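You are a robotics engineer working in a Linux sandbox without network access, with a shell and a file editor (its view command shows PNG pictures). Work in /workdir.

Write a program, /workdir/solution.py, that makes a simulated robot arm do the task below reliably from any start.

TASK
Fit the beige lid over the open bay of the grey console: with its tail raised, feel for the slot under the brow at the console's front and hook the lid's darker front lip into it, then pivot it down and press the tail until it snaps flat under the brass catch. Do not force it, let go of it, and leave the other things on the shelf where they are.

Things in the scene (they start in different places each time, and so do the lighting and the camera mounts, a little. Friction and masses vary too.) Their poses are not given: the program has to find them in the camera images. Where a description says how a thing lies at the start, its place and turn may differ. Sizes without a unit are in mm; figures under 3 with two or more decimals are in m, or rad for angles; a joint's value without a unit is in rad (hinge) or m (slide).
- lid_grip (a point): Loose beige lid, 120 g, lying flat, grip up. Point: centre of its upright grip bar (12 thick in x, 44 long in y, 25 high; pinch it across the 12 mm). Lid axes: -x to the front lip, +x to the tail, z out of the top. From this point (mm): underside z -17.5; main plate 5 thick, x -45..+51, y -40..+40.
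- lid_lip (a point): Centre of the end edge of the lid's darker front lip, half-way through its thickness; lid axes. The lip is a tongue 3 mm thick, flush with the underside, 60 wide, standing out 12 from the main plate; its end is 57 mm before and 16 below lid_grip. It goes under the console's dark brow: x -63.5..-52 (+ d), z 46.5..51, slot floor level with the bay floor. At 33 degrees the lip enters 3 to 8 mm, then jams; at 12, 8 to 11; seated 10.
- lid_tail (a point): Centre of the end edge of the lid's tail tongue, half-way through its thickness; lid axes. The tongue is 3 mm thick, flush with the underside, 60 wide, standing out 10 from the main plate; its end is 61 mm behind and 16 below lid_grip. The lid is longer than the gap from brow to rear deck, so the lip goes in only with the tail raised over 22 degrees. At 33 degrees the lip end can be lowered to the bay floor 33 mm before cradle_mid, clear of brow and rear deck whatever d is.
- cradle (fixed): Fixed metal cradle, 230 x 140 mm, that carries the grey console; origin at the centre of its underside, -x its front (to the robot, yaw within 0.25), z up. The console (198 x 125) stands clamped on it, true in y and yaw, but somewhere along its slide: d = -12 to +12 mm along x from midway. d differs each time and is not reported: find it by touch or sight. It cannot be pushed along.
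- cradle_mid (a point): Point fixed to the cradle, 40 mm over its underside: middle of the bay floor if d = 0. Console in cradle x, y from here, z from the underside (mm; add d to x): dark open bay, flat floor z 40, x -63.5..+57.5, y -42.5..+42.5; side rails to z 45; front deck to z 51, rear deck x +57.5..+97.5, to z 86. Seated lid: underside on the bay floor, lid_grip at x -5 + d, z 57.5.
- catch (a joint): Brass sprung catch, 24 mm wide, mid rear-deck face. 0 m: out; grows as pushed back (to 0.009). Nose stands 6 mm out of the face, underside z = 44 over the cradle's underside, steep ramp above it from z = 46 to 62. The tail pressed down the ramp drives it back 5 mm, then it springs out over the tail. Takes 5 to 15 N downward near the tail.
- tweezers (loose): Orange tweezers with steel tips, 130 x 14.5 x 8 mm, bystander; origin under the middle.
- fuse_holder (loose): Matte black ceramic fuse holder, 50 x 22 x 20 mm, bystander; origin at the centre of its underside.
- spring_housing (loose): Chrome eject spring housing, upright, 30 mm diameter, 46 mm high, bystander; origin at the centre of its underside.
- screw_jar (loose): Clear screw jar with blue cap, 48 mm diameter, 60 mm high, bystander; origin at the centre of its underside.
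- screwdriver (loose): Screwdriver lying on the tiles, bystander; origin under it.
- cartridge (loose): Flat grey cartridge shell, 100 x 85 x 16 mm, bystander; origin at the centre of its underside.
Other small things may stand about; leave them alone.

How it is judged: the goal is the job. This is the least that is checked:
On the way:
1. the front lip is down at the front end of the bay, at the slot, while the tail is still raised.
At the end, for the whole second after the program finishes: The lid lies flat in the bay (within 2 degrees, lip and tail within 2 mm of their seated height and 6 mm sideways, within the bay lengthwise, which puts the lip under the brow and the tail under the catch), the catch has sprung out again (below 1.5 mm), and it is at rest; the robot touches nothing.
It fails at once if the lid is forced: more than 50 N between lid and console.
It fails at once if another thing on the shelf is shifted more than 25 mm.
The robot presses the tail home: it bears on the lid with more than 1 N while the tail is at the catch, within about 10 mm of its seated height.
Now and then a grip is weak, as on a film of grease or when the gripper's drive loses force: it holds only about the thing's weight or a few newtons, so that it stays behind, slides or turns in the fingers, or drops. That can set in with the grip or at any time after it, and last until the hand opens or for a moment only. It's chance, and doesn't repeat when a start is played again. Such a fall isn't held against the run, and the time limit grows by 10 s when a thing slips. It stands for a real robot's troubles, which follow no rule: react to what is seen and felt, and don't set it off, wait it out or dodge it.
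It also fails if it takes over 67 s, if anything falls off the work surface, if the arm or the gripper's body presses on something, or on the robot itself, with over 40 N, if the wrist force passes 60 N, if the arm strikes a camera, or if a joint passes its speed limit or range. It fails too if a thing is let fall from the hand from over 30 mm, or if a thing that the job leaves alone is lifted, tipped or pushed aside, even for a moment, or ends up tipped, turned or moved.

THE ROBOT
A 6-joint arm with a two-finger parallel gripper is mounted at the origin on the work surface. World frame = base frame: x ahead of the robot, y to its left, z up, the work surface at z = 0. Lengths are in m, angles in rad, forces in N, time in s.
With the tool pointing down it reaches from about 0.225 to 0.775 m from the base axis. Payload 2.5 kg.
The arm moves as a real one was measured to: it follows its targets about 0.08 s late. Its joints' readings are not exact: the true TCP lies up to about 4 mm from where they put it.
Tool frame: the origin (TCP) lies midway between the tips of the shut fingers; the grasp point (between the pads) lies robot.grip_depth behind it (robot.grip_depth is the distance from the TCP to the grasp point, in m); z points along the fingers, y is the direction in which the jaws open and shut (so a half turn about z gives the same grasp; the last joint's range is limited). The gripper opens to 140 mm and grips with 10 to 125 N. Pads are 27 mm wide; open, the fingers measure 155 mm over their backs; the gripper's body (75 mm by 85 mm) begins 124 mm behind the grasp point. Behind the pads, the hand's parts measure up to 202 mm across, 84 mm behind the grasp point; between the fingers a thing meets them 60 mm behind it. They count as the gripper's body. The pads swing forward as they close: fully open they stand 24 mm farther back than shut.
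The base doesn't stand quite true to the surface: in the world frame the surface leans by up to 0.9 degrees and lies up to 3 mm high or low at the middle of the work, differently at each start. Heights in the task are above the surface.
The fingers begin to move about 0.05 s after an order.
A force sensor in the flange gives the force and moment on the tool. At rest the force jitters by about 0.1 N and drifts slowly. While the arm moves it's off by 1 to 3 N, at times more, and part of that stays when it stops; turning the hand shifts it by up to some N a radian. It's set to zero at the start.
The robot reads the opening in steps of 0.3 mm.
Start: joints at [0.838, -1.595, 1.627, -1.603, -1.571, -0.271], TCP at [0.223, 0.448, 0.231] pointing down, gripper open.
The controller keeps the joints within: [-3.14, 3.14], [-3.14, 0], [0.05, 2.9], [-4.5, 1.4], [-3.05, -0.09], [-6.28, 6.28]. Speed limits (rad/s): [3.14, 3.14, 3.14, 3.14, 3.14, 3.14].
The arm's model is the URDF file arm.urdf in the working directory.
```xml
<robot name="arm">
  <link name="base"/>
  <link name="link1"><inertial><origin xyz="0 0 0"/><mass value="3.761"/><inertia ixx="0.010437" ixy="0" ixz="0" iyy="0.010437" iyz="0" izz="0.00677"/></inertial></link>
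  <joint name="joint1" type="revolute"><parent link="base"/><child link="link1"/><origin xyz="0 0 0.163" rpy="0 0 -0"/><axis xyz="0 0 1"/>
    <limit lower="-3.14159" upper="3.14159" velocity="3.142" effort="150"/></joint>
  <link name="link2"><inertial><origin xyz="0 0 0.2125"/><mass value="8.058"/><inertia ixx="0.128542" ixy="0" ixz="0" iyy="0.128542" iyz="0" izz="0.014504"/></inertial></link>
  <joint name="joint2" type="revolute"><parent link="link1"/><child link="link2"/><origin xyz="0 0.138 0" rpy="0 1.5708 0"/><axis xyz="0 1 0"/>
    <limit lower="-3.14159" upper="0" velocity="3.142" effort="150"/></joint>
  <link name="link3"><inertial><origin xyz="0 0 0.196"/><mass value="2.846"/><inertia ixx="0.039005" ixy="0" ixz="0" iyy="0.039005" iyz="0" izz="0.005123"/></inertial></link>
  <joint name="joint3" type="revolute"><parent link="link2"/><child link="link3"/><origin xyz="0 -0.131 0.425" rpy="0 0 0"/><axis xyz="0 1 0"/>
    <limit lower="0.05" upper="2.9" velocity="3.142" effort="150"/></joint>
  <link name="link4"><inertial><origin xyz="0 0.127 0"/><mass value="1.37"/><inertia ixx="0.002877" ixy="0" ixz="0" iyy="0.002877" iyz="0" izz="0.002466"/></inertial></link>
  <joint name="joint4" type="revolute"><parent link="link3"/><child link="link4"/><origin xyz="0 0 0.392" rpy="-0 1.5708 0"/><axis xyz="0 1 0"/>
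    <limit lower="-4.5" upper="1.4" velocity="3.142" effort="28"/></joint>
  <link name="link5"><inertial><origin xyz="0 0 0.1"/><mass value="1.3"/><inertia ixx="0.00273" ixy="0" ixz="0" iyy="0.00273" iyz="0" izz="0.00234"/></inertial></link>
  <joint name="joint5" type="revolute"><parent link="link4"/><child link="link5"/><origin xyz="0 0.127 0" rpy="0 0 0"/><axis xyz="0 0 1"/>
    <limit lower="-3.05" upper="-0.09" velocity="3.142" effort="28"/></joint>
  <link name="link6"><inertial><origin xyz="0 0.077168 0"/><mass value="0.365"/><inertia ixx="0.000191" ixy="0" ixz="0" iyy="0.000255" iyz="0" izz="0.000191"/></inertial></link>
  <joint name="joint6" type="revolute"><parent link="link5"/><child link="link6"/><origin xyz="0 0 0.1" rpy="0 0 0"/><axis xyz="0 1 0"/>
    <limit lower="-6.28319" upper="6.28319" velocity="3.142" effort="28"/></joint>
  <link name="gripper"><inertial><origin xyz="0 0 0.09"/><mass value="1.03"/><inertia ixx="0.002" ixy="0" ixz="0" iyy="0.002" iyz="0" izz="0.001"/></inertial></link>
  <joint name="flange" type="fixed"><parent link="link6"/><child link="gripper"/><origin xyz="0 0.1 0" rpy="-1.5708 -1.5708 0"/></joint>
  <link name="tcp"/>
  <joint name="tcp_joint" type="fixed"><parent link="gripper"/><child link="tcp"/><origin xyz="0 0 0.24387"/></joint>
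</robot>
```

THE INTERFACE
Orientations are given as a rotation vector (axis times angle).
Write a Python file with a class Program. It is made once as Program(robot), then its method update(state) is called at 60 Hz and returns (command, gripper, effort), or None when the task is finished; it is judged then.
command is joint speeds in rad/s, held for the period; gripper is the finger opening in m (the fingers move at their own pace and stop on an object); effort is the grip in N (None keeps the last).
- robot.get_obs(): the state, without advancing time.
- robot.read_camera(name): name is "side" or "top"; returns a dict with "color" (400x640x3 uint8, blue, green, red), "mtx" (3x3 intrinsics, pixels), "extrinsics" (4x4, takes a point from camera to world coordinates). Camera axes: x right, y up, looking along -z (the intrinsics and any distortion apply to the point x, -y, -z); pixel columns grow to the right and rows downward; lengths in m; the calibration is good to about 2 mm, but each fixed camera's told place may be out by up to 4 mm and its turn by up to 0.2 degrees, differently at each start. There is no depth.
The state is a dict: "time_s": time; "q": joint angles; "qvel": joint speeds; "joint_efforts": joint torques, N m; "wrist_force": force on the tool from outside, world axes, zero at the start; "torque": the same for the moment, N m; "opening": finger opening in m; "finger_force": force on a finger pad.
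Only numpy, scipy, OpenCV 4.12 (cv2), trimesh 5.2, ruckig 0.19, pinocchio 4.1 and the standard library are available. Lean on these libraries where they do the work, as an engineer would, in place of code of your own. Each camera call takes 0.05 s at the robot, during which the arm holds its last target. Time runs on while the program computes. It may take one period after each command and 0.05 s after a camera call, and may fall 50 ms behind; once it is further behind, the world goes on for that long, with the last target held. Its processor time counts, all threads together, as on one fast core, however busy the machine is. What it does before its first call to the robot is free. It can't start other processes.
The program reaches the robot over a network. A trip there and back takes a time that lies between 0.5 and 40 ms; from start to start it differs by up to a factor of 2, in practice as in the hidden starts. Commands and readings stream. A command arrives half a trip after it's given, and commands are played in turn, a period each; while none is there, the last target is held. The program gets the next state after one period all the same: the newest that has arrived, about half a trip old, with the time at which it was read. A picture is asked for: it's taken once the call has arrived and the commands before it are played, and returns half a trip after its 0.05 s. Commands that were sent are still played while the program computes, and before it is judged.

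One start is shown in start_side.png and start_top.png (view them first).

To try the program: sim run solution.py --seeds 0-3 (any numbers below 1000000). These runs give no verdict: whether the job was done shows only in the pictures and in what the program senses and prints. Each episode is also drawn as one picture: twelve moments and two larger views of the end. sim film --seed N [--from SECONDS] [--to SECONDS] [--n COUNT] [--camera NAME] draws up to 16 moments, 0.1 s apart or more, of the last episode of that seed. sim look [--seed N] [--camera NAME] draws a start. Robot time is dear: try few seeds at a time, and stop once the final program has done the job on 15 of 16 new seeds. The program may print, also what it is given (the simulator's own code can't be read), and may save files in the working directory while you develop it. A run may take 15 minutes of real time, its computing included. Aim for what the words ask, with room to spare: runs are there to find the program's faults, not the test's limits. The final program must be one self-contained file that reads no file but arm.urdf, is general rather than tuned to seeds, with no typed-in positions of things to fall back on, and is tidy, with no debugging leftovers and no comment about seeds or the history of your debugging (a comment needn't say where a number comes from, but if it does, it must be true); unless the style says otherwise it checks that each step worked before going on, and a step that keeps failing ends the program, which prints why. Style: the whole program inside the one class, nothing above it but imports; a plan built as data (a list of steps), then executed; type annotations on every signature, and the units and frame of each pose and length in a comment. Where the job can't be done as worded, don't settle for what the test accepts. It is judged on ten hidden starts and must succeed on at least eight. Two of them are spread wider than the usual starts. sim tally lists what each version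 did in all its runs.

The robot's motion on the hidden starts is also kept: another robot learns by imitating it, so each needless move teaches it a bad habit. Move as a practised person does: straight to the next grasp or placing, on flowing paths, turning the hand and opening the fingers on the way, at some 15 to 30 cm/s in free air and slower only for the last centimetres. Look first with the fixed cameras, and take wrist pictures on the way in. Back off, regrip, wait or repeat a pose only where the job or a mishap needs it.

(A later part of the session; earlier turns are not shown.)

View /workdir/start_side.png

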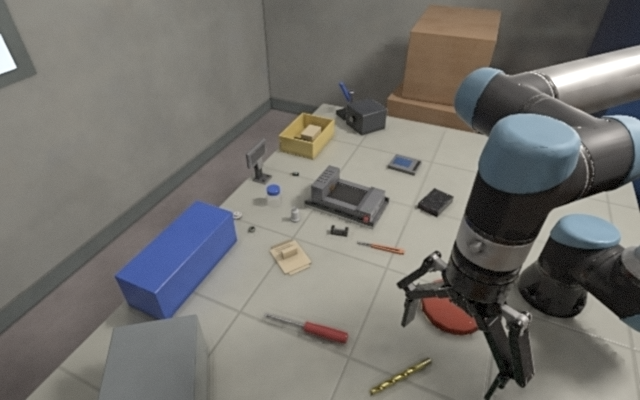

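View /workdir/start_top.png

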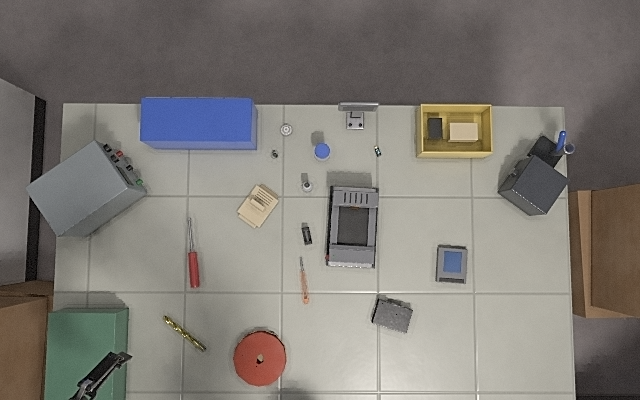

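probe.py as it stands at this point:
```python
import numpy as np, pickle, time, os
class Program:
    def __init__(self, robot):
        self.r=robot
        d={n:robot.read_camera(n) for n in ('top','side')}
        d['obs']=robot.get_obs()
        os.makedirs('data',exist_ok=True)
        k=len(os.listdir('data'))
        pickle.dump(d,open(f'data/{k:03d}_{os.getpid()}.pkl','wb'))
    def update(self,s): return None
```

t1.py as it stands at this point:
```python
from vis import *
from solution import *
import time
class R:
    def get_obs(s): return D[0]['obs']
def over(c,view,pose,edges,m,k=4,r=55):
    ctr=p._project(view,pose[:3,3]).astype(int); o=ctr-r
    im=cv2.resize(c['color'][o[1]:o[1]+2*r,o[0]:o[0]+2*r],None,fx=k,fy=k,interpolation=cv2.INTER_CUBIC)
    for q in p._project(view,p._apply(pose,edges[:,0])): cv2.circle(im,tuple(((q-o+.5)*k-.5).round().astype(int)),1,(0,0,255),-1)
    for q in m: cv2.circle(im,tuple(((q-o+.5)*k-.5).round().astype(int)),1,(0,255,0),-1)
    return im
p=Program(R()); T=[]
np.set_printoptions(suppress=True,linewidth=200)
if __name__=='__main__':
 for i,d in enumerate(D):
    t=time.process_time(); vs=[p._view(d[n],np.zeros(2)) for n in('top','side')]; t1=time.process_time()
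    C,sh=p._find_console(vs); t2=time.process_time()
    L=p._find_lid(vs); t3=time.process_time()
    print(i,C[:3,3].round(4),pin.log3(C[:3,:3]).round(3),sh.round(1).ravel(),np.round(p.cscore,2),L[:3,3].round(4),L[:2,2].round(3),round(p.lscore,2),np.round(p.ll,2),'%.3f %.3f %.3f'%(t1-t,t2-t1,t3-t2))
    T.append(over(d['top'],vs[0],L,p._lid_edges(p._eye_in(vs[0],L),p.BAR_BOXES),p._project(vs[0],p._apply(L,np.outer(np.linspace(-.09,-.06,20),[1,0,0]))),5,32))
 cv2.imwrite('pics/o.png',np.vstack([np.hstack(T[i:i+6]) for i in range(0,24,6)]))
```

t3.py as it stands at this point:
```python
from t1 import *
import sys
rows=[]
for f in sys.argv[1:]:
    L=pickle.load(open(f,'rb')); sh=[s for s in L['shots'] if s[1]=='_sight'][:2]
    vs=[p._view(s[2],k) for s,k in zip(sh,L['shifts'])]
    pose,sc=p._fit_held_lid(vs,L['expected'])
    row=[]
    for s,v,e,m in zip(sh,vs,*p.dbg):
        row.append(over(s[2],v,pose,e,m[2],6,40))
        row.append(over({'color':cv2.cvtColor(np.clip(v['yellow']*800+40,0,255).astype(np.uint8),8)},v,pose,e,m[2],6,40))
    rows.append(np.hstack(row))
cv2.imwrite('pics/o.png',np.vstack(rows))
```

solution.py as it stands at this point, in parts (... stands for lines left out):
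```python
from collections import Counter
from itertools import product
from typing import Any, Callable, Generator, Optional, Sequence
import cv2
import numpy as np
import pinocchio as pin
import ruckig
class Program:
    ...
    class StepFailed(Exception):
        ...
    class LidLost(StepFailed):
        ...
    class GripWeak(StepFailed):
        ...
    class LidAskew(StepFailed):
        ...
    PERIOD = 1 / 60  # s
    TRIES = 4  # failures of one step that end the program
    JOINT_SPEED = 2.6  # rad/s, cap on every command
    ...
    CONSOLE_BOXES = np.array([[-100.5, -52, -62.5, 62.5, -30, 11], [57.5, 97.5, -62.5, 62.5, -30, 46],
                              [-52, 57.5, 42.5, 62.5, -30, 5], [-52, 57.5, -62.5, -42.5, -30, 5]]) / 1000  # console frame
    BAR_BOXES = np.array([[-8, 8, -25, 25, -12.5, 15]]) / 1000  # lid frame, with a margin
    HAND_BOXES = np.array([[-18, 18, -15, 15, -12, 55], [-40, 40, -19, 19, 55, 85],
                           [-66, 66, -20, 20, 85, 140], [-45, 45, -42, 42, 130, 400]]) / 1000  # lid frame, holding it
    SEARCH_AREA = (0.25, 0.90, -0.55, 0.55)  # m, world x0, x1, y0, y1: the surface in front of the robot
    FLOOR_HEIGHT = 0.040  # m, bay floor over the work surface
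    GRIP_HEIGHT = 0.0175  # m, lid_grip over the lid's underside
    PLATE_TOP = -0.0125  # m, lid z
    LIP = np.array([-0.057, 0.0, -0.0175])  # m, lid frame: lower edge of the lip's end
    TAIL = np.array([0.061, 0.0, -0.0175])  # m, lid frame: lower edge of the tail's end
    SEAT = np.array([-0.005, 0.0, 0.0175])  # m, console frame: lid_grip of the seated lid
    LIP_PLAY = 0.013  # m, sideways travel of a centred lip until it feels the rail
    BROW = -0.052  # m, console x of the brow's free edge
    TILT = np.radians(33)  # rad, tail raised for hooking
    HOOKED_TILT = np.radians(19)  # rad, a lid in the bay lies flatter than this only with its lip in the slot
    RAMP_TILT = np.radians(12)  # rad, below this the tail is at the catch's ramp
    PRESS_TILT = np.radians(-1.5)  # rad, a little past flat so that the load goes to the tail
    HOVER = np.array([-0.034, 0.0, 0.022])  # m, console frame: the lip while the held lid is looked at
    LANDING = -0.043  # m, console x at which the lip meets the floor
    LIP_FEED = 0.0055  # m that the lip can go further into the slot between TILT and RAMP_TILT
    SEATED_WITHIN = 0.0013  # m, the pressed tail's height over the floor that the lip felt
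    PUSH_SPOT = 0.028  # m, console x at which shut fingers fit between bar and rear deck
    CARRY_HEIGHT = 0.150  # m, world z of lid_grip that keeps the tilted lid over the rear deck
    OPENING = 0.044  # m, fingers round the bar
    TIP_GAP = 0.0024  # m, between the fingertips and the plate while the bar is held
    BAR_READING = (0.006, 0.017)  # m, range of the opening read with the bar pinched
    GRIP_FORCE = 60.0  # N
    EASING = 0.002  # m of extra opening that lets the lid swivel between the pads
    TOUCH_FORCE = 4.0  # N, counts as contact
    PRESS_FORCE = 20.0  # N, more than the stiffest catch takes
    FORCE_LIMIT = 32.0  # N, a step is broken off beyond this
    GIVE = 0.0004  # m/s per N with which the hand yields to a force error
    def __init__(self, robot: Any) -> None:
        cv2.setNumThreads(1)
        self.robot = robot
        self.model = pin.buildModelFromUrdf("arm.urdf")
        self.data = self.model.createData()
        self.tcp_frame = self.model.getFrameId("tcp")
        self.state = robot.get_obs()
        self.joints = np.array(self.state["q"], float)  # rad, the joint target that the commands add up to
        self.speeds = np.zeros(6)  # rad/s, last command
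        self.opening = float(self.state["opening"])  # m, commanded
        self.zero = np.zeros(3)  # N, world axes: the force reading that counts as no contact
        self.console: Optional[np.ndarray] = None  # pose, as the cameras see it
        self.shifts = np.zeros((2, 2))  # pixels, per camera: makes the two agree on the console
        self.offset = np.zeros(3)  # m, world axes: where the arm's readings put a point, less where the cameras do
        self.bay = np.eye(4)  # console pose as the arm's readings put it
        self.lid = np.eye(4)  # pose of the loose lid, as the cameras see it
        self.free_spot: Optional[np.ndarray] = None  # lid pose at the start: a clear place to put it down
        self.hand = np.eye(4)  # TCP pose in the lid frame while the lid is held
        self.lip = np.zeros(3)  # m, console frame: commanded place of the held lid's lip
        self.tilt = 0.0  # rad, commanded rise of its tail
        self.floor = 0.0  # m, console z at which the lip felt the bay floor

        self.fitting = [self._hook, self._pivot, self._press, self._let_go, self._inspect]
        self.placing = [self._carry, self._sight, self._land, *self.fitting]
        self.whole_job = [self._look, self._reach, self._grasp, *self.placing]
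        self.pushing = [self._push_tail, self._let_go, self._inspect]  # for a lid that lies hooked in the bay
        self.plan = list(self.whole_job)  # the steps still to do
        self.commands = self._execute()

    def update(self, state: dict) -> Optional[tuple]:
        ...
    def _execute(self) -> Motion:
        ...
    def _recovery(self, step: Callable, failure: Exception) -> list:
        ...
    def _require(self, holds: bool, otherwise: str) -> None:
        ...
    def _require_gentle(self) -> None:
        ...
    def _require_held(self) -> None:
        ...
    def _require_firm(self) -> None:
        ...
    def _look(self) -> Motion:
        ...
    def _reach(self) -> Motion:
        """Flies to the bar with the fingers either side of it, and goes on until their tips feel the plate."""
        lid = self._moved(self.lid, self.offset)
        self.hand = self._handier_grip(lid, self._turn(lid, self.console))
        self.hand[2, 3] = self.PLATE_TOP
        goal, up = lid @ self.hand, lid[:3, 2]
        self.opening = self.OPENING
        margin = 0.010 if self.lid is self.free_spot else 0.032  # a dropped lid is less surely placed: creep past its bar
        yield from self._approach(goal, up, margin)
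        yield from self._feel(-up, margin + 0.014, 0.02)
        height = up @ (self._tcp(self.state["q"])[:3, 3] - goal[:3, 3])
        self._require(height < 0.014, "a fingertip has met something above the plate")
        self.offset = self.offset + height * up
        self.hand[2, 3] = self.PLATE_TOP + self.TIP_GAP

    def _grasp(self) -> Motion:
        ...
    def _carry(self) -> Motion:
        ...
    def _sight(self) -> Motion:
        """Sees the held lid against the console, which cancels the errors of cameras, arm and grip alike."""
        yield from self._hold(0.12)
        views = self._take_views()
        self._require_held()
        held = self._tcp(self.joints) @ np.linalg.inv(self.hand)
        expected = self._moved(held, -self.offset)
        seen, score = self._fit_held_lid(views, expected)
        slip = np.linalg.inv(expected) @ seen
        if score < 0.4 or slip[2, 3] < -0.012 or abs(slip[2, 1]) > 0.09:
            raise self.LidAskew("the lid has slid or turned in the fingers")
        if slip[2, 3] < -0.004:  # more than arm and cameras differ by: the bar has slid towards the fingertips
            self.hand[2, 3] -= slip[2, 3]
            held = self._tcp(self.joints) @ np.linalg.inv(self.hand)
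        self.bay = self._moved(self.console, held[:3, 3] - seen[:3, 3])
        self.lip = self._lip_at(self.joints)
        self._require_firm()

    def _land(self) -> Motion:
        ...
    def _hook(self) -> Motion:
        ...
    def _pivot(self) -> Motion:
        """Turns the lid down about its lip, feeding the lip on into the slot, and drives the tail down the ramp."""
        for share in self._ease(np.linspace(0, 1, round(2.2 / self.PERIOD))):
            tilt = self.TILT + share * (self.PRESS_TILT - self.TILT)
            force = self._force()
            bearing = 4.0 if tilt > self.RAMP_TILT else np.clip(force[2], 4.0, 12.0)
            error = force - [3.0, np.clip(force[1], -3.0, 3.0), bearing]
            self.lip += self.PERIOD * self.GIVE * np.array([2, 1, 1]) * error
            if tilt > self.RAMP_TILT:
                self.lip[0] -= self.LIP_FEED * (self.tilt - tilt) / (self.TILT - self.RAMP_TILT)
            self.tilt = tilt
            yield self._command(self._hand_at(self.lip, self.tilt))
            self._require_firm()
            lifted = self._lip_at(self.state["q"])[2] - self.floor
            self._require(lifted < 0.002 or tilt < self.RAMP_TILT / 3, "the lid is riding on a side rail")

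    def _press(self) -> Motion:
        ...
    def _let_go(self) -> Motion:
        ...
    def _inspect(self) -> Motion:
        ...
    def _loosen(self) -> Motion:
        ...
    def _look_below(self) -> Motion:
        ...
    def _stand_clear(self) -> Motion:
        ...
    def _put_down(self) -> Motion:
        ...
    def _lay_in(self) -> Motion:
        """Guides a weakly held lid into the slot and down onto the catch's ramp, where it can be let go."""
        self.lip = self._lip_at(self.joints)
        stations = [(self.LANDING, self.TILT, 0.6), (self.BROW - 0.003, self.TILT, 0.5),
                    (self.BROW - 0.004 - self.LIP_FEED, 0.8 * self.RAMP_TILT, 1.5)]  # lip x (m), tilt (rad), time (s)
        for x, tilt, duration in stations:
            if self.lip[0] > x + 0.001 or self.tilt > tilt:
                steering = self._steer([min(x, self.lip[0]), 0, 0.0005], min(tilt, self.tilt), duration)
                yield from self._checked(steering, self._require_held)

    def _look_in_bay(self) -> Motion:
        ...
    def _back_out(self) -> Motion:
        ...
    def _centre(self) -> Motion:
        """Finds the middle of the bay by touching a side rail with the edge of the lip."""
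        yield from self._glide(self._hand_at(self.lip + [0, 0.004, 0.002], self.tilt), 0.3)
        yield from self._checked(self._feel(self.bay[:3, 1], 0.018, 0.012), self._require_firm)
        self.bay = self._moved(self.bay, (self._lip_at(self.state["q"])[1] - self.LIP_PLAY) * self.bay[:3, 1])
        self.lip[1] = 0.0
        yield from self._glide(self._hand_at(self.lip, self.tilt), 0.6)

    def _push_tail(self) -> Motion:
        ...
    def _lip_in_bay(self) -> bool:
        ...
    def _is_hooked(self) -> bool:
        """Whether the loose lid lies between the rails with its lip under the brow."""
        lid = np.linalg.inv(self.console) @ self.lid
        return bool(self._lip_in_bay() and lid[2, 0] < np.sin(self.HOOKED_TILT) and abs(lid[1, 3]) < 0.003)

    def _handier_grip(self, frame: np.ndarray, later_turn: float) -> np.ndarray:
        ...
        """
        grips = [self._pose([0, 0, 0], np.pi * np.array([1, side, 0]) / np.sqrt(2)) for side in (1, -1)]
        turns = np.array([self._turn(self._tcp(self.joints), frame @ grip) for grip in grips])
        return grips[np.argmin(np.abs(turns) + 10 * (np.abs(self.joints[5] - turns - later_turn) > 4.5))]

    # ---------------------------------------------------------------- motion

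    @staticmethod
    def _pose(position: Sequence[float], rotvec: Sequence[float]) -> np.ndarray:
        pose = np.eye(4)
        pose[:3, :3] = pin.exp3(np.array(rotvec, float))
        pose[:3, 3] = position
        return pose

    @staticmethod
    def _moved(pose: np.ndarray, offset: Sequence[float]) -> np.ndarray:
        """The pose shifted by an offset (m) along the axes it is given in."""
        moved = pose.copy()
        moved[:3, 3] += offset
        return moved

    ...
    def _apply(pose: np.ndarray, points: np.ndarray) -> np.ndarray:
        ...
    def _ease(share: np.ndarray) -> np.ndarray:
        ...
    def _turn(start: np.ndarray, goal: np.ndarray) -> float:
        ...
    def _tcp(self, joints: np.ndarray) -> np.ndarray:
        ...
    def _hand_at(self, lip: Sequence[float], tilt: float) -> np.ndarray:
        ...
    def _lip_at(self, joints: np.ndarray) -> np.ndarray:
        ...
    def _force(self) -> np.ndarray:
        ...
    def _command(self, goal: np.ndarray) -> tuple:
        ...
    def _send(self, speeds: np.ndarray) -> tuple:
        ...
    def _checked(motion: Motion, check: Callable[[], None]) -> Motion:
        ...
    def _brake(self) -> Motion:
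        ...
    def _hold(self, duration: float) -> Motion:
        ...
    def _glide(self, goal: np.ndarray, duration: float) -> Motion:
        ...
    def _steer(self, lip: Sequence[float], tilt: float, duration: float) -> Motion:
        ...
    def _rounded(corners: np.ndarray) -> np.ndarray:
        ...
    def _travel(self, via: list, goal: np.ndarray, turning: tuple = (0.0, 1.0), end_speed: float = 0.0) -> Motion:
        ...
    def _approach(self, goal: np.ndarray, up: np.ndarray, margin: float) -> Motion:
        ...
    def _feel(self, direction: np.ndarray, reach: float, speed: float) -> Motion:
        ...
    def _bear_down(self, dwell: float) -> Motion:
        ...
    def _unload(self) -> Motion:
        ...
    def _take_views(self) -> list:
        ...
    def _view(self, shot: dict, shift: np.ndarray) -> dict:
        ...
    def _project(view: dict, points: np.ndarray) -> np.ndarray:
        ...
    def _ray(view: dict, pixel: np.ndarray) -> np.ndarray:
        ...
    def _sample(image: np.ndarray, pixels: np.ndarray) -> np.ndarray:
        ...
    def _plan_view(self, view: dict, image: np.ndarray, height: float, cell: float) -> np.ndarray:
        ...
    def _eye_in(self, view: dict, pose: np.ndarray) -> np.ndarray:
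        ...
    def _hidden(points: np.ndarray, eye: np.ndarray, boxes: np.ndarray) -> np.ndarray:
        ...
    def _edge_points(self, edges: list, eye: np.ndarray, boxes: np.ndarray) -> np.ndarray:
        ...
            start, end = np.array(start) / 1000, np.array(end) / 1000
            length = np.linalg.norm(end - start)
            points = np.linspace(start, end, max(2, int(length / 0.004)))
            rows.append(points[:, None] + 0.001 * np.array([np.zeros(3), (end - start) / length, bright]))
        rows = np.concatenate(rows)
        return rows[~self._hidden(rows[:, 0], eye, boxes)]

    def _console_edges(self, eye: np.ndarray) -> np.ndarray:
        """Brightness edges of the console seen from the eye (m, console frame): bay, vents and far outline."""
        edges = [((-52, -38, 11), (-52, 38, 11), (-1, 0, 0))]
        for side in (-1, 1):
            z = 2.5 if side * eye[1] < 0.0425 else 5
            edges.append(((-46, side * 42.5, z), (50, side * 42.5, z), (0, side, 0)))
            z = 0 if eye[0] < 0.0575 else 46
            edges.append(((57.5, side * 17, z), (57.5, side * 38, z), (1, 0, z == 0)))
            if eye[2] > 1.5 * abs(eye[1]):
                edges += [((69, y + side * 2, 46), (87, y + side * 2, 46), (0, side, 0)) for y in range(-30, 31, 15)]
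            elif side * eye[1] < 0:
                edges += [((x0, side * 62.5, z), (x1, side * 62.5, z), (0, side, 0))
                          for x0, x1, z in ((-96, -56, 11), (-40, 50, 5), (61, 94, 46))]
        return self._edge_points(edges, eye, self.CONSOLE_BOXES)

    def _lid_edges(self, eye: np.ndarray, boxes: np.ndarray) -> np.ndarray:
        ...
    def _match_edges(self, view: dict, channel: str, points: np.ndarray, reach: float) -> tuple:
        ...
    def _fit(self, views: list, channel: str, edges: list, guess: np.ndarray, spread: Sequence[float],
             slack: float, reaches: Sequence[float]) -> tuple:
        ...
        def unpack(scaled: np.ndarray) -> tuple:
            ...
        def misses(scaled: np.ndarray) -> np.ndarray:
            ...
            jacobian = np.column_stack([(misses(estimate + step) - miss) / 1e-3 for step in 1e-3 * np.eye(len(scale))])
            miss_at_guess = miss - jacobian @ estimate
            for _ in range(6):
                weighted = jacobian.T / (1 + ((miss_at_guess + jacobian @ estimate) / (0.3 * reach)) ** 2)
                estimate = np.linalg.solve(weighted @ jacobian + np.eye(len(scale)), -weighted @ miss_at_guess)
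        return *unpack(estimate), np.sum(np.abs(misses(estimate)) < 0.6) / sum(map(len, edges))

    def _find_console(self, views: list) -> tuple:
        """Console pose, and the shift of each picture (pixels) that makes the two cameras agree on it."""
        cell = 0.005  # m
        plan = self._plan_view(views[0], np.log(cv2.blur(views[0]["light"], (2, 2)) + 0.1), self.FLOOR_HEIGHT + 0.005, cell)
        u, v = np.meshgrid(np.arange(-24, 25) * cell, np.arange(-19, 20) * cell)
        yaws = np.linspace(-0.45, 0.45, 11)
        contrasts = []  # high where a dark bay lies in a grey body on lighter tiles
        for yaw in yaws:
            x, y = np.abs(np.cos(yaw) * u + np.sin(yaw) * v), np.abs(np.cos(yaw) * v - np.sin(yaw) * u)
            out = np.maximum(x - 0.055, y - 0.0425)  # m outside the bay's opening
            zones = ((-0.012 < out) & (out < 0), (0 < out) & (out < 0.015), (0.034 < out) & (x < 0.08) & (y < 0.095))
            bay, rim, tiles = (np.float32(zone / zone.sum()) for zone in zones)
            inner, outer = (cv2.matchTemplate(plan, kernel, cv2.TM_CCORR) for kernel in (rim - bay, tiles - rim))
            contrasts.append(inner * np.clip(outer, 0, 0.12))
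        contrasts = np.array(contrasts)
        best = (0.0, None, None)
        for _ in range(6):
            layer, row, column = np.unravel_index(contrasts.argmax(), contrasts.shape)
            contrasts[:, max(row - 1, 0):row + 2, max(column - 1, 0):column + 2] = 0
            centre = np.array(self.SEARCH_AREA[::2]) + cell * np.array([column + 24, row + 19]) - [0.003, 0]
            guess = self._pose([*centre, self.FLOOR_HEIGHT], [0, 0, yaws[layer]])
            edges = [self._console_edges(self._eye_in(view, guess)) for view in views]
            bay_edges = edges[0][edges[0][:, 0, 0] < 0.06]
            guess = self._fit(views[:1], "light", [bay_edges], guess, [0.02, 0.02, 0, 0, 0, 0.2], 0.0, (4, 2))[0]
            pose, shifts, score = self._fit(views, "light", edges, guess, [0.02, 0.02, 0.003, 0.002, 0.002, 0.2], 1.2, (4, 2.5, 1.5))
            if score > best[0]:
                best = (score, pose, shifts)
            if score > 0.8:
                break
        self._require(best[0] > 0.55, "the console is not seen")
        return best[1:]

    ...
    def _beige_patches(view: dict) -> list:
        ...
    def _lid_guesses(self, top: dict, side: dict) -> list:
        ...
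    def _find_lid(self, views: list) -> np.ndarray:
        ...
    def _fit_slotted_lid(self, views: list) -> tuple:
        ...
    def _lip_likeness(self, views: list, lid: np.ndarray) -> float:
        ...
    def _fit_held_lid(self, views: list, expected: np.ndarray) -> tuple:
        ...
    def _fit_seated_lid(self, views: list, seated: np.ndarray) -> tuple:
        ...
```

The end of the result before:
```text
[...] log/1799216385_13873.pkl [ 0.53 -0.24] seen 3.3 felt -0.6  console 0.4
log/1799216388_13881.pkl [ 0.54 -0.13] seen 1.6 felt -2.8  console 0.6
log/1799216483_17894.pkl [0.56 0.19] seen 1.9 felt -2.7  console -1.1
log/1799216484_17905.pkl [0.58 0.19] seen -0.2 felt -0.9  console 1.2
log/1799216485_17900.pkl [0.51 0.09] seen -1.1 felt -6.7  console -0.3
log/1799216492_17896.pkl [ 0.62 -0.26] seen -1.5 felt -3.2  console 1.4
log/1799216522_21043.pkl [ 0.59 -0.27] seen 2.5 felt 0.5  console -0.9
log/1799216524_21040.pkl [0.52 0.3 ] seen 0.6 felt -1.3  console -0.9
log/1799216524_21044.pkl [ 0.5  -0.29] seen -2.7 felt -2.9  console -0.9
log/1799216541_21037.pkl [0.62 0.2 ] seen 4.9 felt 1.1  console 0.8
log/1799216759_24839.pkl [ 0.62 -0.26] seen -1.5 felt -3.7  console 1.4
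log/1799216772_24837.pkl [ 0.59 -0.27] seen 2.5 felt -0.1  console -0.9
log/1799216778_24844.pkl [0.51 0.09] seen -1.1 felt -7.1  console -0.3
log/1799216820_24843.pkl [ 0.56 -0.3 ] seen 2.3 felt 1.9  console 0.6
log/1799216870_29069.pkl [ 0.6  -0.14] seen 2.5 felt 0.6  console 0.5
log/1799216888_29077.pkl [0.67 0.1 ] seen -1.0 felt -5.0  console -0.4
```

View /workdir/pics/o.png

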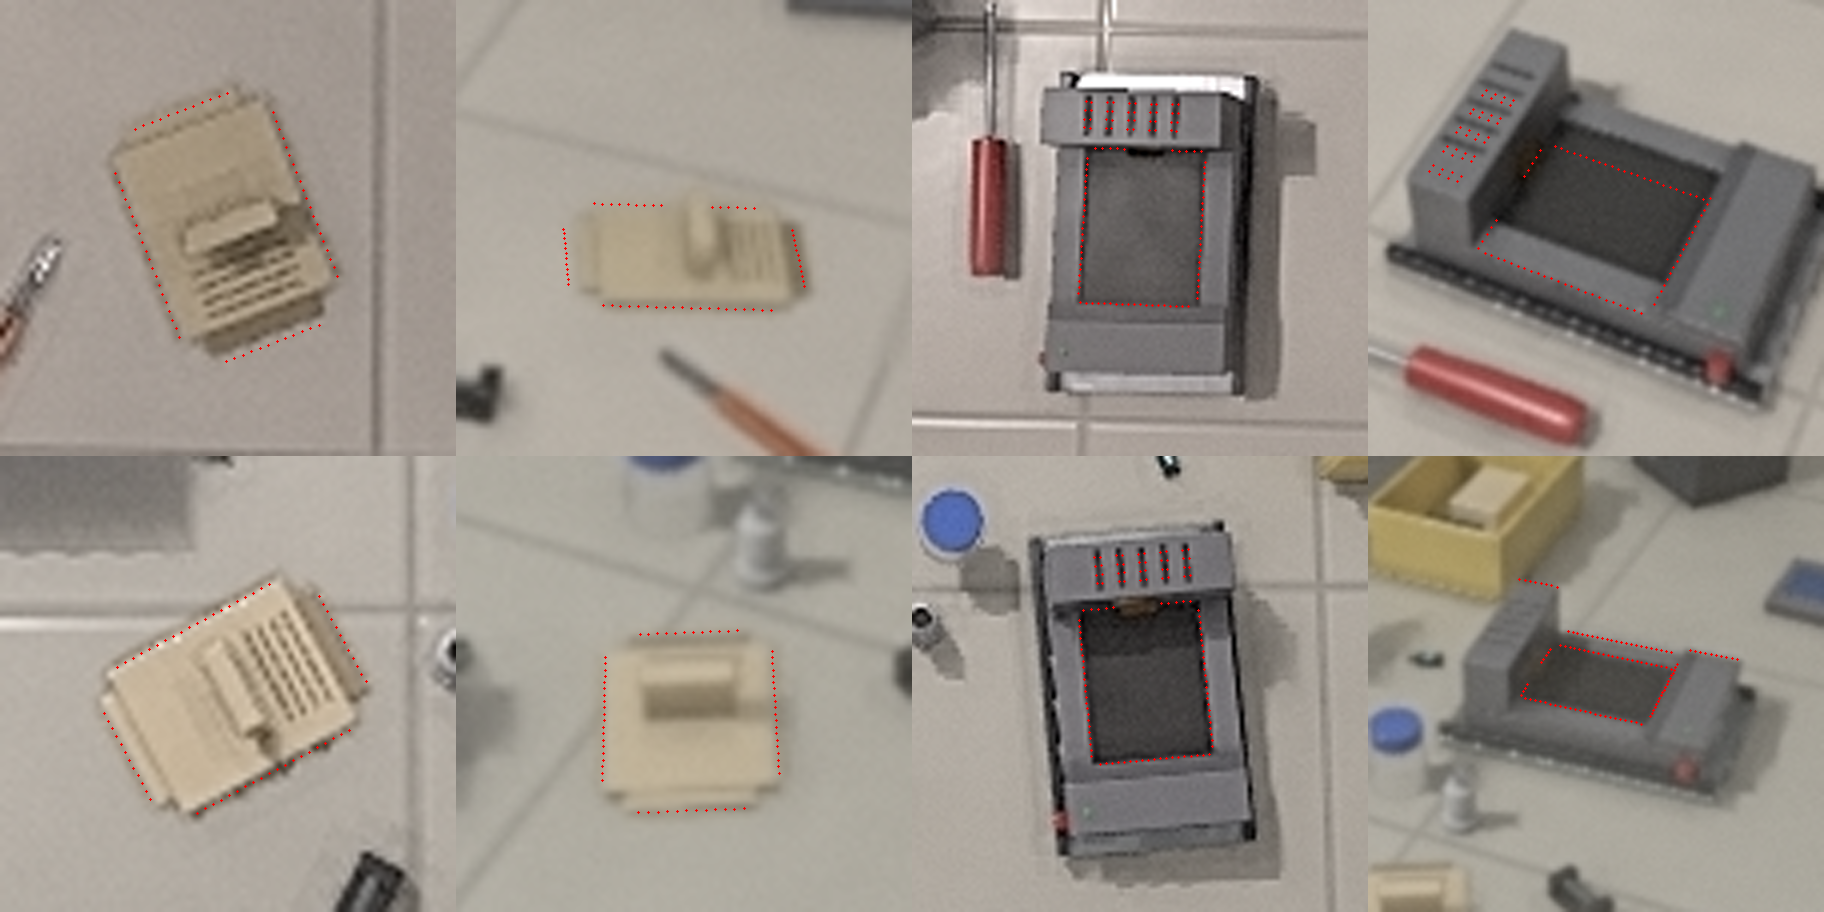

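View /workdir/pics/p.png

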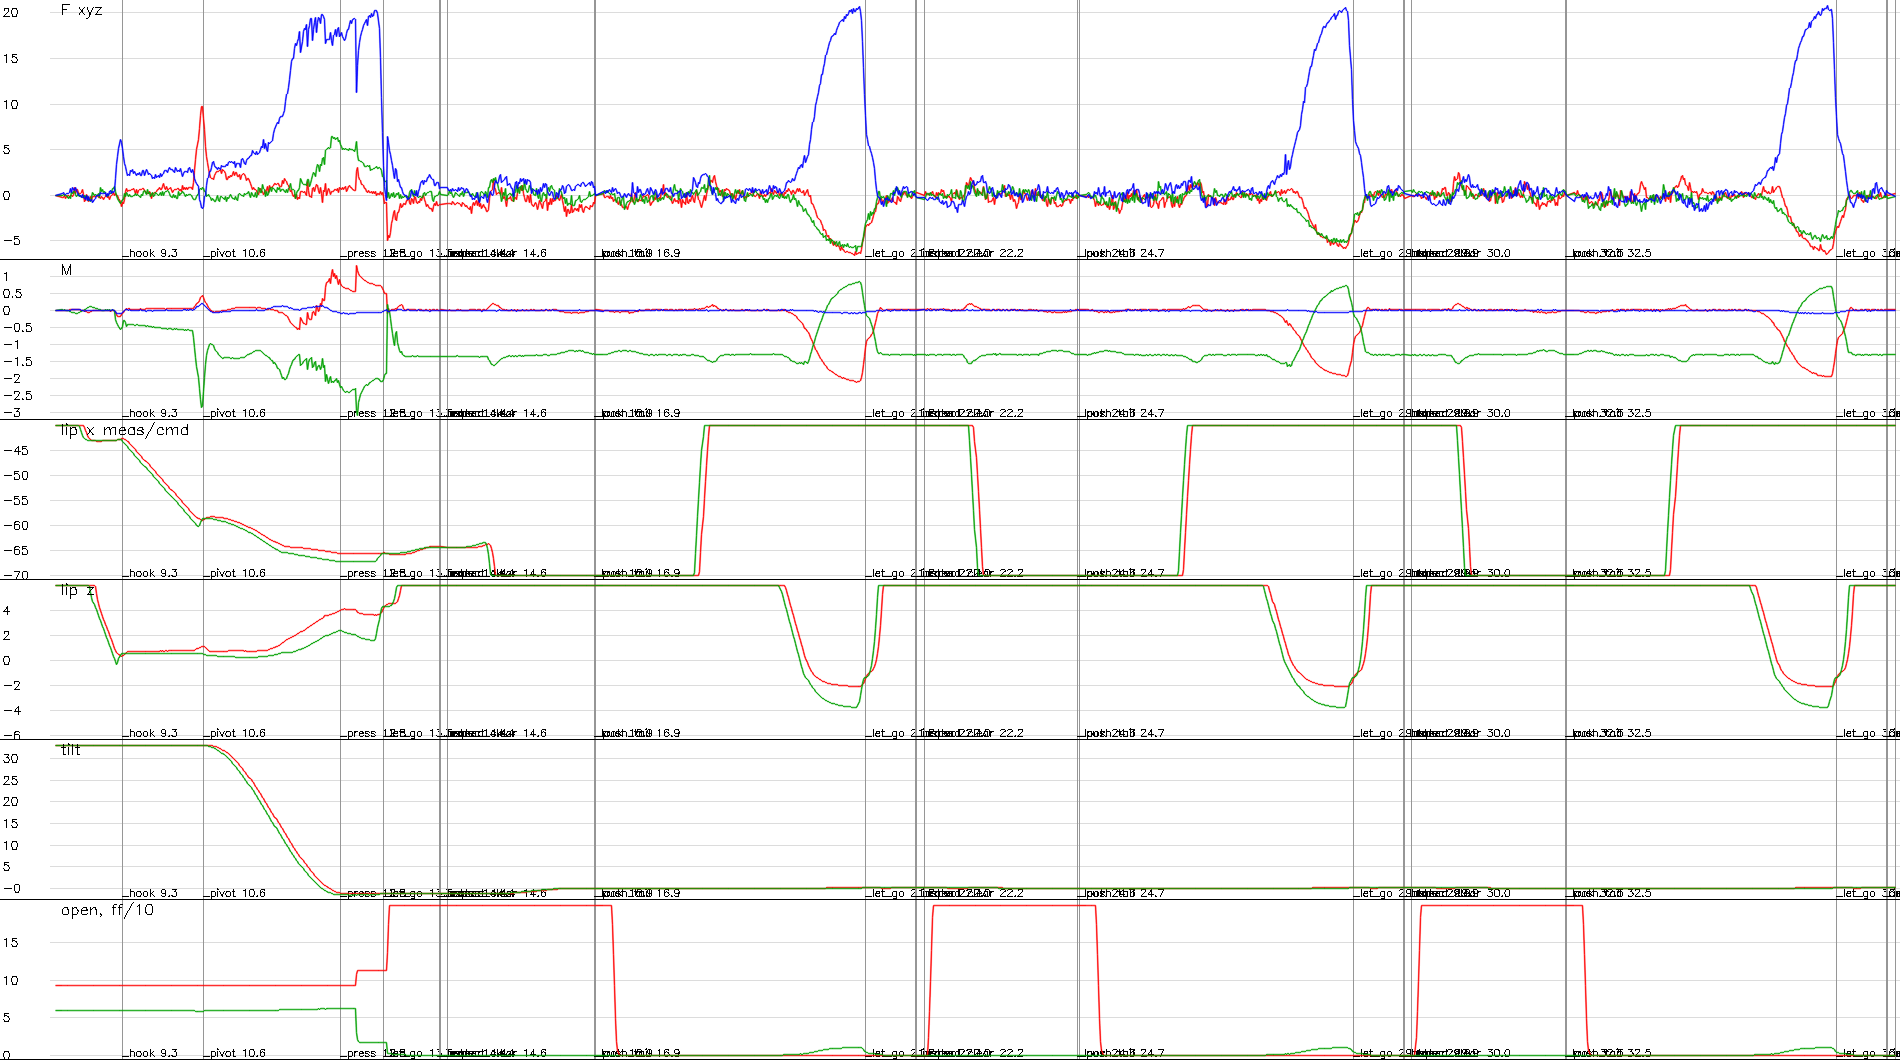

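```bash
cd /workdir; sim run probe.py --seeds 24-63 | grep -c ran; cat > t9.py <<'E'
from t1 import *
import glob
for f in sorted(glob.glob('log/*'))[7:]:
    L=pickle.load(open(f,'rb')); R=L['rows']; P=[]; o=[]
    for a,r in zip(R,R[1:]):
        if r['step']=='_pivot':
            M=np.linalg.inv(r['bay'])@p._tcp(r['qc'])@np.linalg.inv(r['hand']); P.append((np.degrees(np.arcsin(M[2,0])),(r['wrist_force']-r['zero'])[2]))
        elif P:
            P=np.array(P); o.append([P[P[:,0]>k,1].max() for k in(9,7,6,5,4)]); P=[]
    weak=[round(r['time_s'],1) for r in R if r['step'] in('_carry','_land','_hook','_pivot') and r['finger_force']<45]
    print(f,np.round(o,1).tolist(),weak[:1],weak[-1:])
L=pickle.load(open('log/1799216888_29077.pkl','rb')); R=L['rows']
for a,b in zip(R,R[1:]):
    if a['step']!=b['step']: print(b['step'],(p._tcp(b['q'])[:3,3]*1e3).round(1),b['hand'][2,3])
E
python3 t9.py
```

```text
40
log/1799216230_9613.pkl [[5.7, 5.9, 6.2, 6.2, 6.8]] [] []
log/1799216238_9614.pkl [[6.5, 7.0, 7.3, 8.0, 9.4]] [] []
log/1799216240_9617.pkl [[7.6, 8.0, 8.0, 8.1, 10.0]] [] []
log/1799216243_9618.pkl [[6.2, 7.2, 7.7, 7.9, 9.3]] [] []
log/1799216275_10662.pkl [[5.7, 5.8, 6.1, 7.0, 7.8]] [] []
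log/1799216385_13873.pkl [[6.8, 7.5, 7.6, 7.7, 8.8]] [5.2] [5.2]
log/1799216388_13881.pkl [[14.7, 18.0, 18.8, 19.8, 20.7], [7.5, 8.0, 9.4, 10.2, 11.0]] [] []
log/1799216483_17894.pkl [] [5.2] [5.6]
log/1799216484_17905.pkl [] [5.6] [5.9]
log/1799216485_17900.pkl [] [5.6] [5.9]
log/1799216492_17896.pkl [] [9.4] [9.4]
log/1799216522_21043.pkl [] [6.7] [7.1]
log/1799216524_21040.pkl [] [4.3] [4.8]
log/1799216524_21044.pkl [] [7.0] [7.4]
log/1799216541_21037.pkl [[4.3, 4.3, 4.3, 4.3, 4.3]] [] []
log/1799216759_24839.pkl [] [9.4] [9.4]
log/1799216772_24837.pkl [[5.7, 6.5, 7.1, 8.6, 9.1]] [6.7] [7.1]
log/1799216778_24844.pkl [[6.6, 6.7, 7.2, 8.3, 9.3]] [5.5] [5.9]
log/1799216820_24843.pkl [[12.7, 16.1, 16.9, 17.9, 18.3]] [] []
log/1799216870_29069.pkl [[5.3, 6.0, 6.4, 6.9, 8.0]] [4.9] [4.9]
log/1799216871_29073.pkl [] [] []
log/1799216888_29077.pkl [[5.9, 6.1, 6.1, 6.4, 8.1]] [5.4] [15.8]
_reach [222.8 447.6 231.2] -0.0125
_grasp [668.9 103.6   0. ] -0.010100000000000001
_carry [669.  103.6   2.7] -0.010100000000000001
_sight [ 643.4 -162.8   94.7] -0.010100000000000001
_brake [ 643.5 -162.9   94.5] -0.010100000000000001
_put_down [ 643.5 -162.9   94.5] -0.010100000000000001
_let_go [668.9 103.6  17. ] -0.010100000000000001
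_look_below [669.1 103.6  75.6] -0.010100000000000001
_reach [668.9 103.6  75.8] -0.0125
_grasp [669.5 102.5   0. ] -0.010100000000000001
_carry [669.7 102.5   2.7] -0.010100000000000001
_sight [ 643.4 -162.8   94.7] -0.010100000000000001
_land [ 643.5 -162.9   94.5] -0.004783852071181958
_hook [ 632.4 -161.    77.1] -0.004783852071181958
_pivot [ 617.6 -162.    77.8] -0.004783852071181958
_press [ 626.6 -161.8   48.6] -0.004783852071181958
_let_go [ 626.6 -161.8   48.6] -0.004783852071181958
_inspect [ 628.  -161.7  108.7] -0.004783852071181958
end [ 628.3 -161.5  104.9] -0.008
```

```bash
cd /workdir; python3 - <<'E'
s=open('solution.py').read()
def between(a,b,new):
    global s
    i=s.index(a); j=s.index(b,i) if b else len(s); s=s[:i]+new+s[j:]
def rep(a,b):
    global s
    assert a in s,a
    s=s.replace(a,b)
rep('''            lifted = self._lip_at(self.state["q"])[2] - self.floor
            self._require(lifted < 0.002 or tilt < self.RAMP_TILT / 3, "the lid is riding on a side rail")
''','''            if tilt > 0.6 * self.RAMP_TILT and not self.centred:
                self._require(force[2] < 13.0, "the lid is riding on a side rail")
''')
rep('''        self.lip = self._lip_at(self.joints)
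        self._require_firm()
''','''        self.lip, self.centred = self._lip_at(self.joints), False
        self._require_firm()
''')
rep("        self.lip[1] = 0.0\n","        self.lip[1], self.centred = 0.0, True\n")
rep("        self.floor = 0.0 ","        self.centred = False  # whether the middle of the bay has been found by touch\n        self.floor = 0.0 ")
rep('''        return bool(self._lip_in_bay() and lid[2, 0] < np.sin(self.HOOKED_TILT) and abs(lid[1, 3]) < 0.003)
''','''        between_rails = abs(lid[1, 3]) < 0.0035 and abs(lid[2, 1]) < 0.04
        return bool(self._lip_in_bay() and between_rails and lid[2, 0] < np.sin(self.HOOKED_TILT))
''')
rep("def _console_edges(self, eye: np.ndarray)","def _console_edges(self, eye: np.ndarray, overhead: bool)")
rep("of the console seen from the eye (m, console frame): bay, vents and far outline.","seen from the eye (m, console frame): the bay, and the vents or else the far outline.")
rep("if eye[2] > 1.5 * abs(eye[1]):","if overhead:")
between("        best = (0.0, None, None)\n","    @staticmethod\n    def _beige",'''        guesses = []
        for _ in range(6):
            layer, row, column = np.unravel_index(contrasts.argmax(), contrasts.shape)
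            contrasts[:, max(row - 1, 0):row + 2, max(column - 1, 0):column + 2] = 0
            centre = np.array(self.SEARCH_AREA[::2]) + cell * np.array([column + 24, row + 19]) - [0.003, 0]
            guesses.append(self._pose([*centre, self.FLOOR_HEIGHT], [0, 0, yaws[layer]]))
        return guesses

    def _find_console(self, views: list) -> tuple:
        """Console pose, and the shift of each picture (pixels) that makes the two cameras agree on it."""
        best_score, best = 0.0, ()
        for guess in self._console_guesses(views[0]):
            edges = [self._console_edges(self._eye_in(view, guess), view is views[0]) for view in views]
            bay_edges = edges[0][edges[0][:, 0, 0] < 0.06]
            guess = self._fit(views[:1], "light", [bay_edges], guess, [0.02, 0.02, 0, 0, 0, 0.2], 0.0, (4, 2))[0]
            for reaches in ((4, 2.5, 1.5), (9, 5, 2.5, 1.5)):
                *found, score = self._fit(views, "light", edges, guess, [0.02, 0.02, 0.003, 0.002, 0.002, 0.2], 1.2, reaches)
                if score > 0.8:
                    return tuple(found)
                if score > best_score:
                    best_score, best = score, tuple(found)
        self._require(best_score > 0.6, "the console is not seen")
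        return best

''')
rep('''    def _find_console(self, views: list) -> tuple:
        """Console pose, and the shift of each picture (pixels) that makes the two cameras agree on it."""
        cell = 0.005  # m
        plan = self._plan_view(views[0], np.log(cv2.blur(views[0]["light"], (2, 2)) + 0.1), self.FLOOR_HEIGHT + 0.005, cell)
''','''    def _console_guesses(self, top: dict) -> list:
        """Rough console poses from the top view, likeliest first."""
        cell = 0.005  # m
        shade = np.log(cv2.blur(top["light"], (2, 2)) + 0.1)
        plan = self._plan_view(top, shade, self.FLOOR_HEIGHT + 0.005, cell)
''')
rep("yield from self._feel(-up, margin + 0.014, 0.02)","yield from self._feel(-up, margin + 0.022, 0.02)")
open('solution.py','w').write(s)
E
cat > t10.py <<'E'
from t1 import *
import copy
rng=np.random.default_rng(0); T=[]
F=Program._fit; sc=[]
def g(*a): r=F(p,*a); sc.append(r[2]); return r
p._fit=g
def run(d):
    vs=[p._view(d[n],np.zeros(2)) for n in('top','side')]; sc.clear()
    C,sh=p._find_console(vs); a=(max([x for x in sc[1:]][-1:]),len(sc)); vs=[{**v,'shift':k} for v,k in zip(vs,sh)]; p.console=C; sc.clear()
    L=p._find_lid(vs); return C,sh,L,a,(max(sc),len(sc)),vs
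for i,d in enumerate(D):
    C,sh,L,a,b,vs=run(d); rev=L@p._pose([.004,0,0],[0,0,np.pi]); m=p._lip_likeness(vs,L)-p._lip_likeness(vs,rev)
    worst=0
    for k in range(3):
        e=copy.deepcopy(d)
        for n in('top','side'):
            u=rng.normal(size=3); e[n]['extrinsics'][:3,3]+=u/np.linalg.norm(u)*.006
        try:
            C2,sh2,L2,a2,b2,vs2=run(e)
            err=max(np.abs(p._project(v,X[:3,3])-p._project(w,Y[:3,3])).max() for v,w in zip(vs,vs2) for X,Y in((C,C2),))
            worst=max(worst,err,np.abs(L[:3,:3]-L2[:3,:3]).max()*10)
        except Exception as x: worst=99
    print(i,C[:3,3].round(3),sh.round(1).ravel(),np.round(a,2),L[:3,3].round(3),np.round(b,2),'margin %.2f stress %.2f'%(m,worst))
    T.append(over(d['side'],vs[1],C,p._console_edges(p._eye_in(vs[1],C),False),[],2,56))
cv2.imwrite('pics/o.png',np.vstack([np.hstack(T[i:i+8]) for i in range(0,64,8)]))
E
python3 t10.py
```

View /workdir/pics/o.png

```text
0 [ 0.638 -0.252  0.04 ] [-0.3 -0.5  0.4  1. ] [0.95 2.  ] [0.592 0.221 0.021] [0.95 1.  ] margin 0.69 stress 0.18
1 [0.643 0.136 0.041] [-0.7  0.7 -0.3 -0.6] [0.83 2.  ] [ 0.674 -0.136  0.017] [0.89 2.  ] margin 0.91 stress 4.32
2 [ 0.587 -0.279  0.038] [ 0.   0.5 -0.6  1. ] [0.89 2.  ] [0.614 0.221 0.02 ] [0.96 1.  ] margin 0.69 stress 0.96
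3 [ 0.527 -0.22   0.039] [-0.  -0.2  0.1  0.8] [0.95 2.  ] [0.666 0.172 0.018] [1. 1.] margin 0.89 stress 0.09
4 [0.512 0.145 0.04 ] [-0.6  0.2 -0.2  0.7] [0.95 2.  ] [ 0.663 -0.188  0.014] [0.95 1.  ] margin 0.88 stress 4.19
5 [0.578 0.182 0.04 ] [-1.  -0.2  0.5 -0.2] [0.87 2.  ] [ 0.673 -0.129  0.017] [1. 2.] margin 0.65 stress 0.04
6 [ 0.686 -0.134  0.039] [-0.1  0.4 -0.5  0.5] [0.92 2.  ] [0.567 0.248 0.018] [0.98 2.  ] margin 0.84 stress 3.62
7 [0.512 0.143 0.041] [-0.4  0.5 -0.3 -0.3] [0.88 2.  ] [ 0.552 -0.115  0.018] [0.97 1.  ] margin 0.78 stress 4.33
8 [0.564 0.188 0.04 ] [-0.4 -0.2  0.3  0. ] [0.87 2.  ] [ 0.632 -0.047  0.018] [0.98 2.  ] margin 0.63 stress 0.03
9 [0.535 0.328 0.037] [ 0.5 -0.8  0.3  1.5] [0.85 5.  ] [ 0.595 -0.178  0.016] [0.98 1.  ] margin 0.72 stress 0.13
10 [ 0.549 -0.096  0.04 ] [ 0.1  1.2 -1.3  0.1] [0.91 2.  ] [0.512 0.092 0.017] [0.97 2.  ] margin 0.78 stress 0.08
11 [0.536 0.243 0.04 ] [ 0.1 -0.4  0.2  0.7] [0.89 2.  ] [ 0.616 -0.229  0.015] [0.94 2.  ] margin 0.71 stress 0.05
12 [0.62  0.218 0.04 ] [-0.3  0.2 -0.1 -0.1] [0.82 2.  ] [ 0.532 -0.243  0.021] [0.86 2.  ] margin 0.48 stress 3.90
13 [0.593 0.149 0.042] [-1.2 -1.   1.1 -0.1] [0.83 2.  ] [ 0.619 -0.264  0.016] [0.97 2.  ] margin 0.74 stress 0.14
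14 [0.548 0.254 0.041] [ 0.1  0.5 -0.4 -0.1] [0.82 2.  ] [ 0.537 -0.127  0.02 ] [0.98 1.  ] margin 0.76 stress 0.18
15 [ 0.512 -0.141  0.039] [ 0.1 -0.4  0.2  1.3] [0.84 2.  ] [0.555 0.192 0.019] [0.96 1.  ] margin 0.67 stress 0.12
16 [ 0.649 -0.172  0.041] [-0.2  1.  -1.  -0.6] [0.82 2.  ] [0.584 0.187 0.017] [0.98 1.  ] margin 0.75 stress 0.08
17 [ 0.535 -0.253  0.041] [-0.8  0.8 -0.5 -0.8] [0.85 2.  ] [0.619 0.202 0.022] [0.93 2.  ] margin 0.74 stress 3.43
18 [0.586 0.253 0.039] [-0.1 -0.1  0.   0.6] [0.98 2.  ] [ 0.496 -0.292  0.015] [0.93 2.  ] margin 0.72 stress 3.26
19 [ 0.602 -0.16   0.039] [-0.1 -0.  -0.   0.6] [ 0.57 18.  ] [0.523 0.296 0.018] [0.98 2.  ] margin 0.77 stress 0.13
20 [0.466 0.148 0.039] [ 0.2  0.7 -0.6  0.1] [0.88 2.  ] [ 0.587 -0.271  0.02 ] [0.98 1.  ] margin 0.55 stress 0.09
21 [0.614 0.268 0.041] [-0.9 -1.5  1.3  0.4] [0.86 2.  ] [ 0.561 -0.302  0.02 ] [0.98 2.  ] margin 0.63 stress 0.11
22 [ 0.634 -0.164  0.04 ] [ 0.1  0.1 -0.1  0.4] [0.88 2.  ] [0.669 0.104 0.016] [0.98 1.  ] margin 0.81 stress 0.07
23 [0.534 0.162 0.041] [-0.  -0.2  0.1  0.2] [0.84 2.  ] [ 0.596 -0.141  0.02 ] [0.98 2.  ] margin 0.89 stress 0.05
24 [0.531 0.318 0.044] [-2.2  0.9 -0.2 -1. ] [0.86 9.  ] [ 0.505 -0.131  0.016] [0.91 1.  ] margin 0.80 stress 99.00
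25 [0.663 0.25  0.039] [ 0.4  1.  -0.9  0.4] [0.9 2. ] [ 0.54  -0.305  0.019] [0.89 2.  ] margin 0.70 stress 0.11
26 [0.658 0.079 0.04 ] [-0.5 -0.1  0.3  0.3] [0.86 2.  ] [ 0.584 -0.175  0.015] [0.92 1.  ] margin 0.87 stress 0.13
Traceback (most recent call last):
  File "/workdir/t10.py", line 12, in <module>
    C,sh,L,a,b,vs=run(d); rev=L@p._pose([.004,0,0],[0,0,np.pi]); m=p._lip_likeness(vs,L)-p._lip_likeness(vs,rev)
                  ~~~^^^
  File "/workdir/t10.py", line 10, in run
    L=p._find_lid(vs); return C,sh,L,a,(max(sc),len(sc)),vs
  File "/workdir/solution.py", line 819, in _find_lid
    self._require(best_score > 0.62, "the lid is not seen")
    ~~~~~~~~~~~~~^^^^^^^^^^^^^^^^^^^^^^^^^^^^^^^^^^^^^^^^^^
  File "/workdir/solution.py", line 150, in _require
    raise self.StepFailed(otherwise)
solution.Program.StepFailed: the lid is not seen
```

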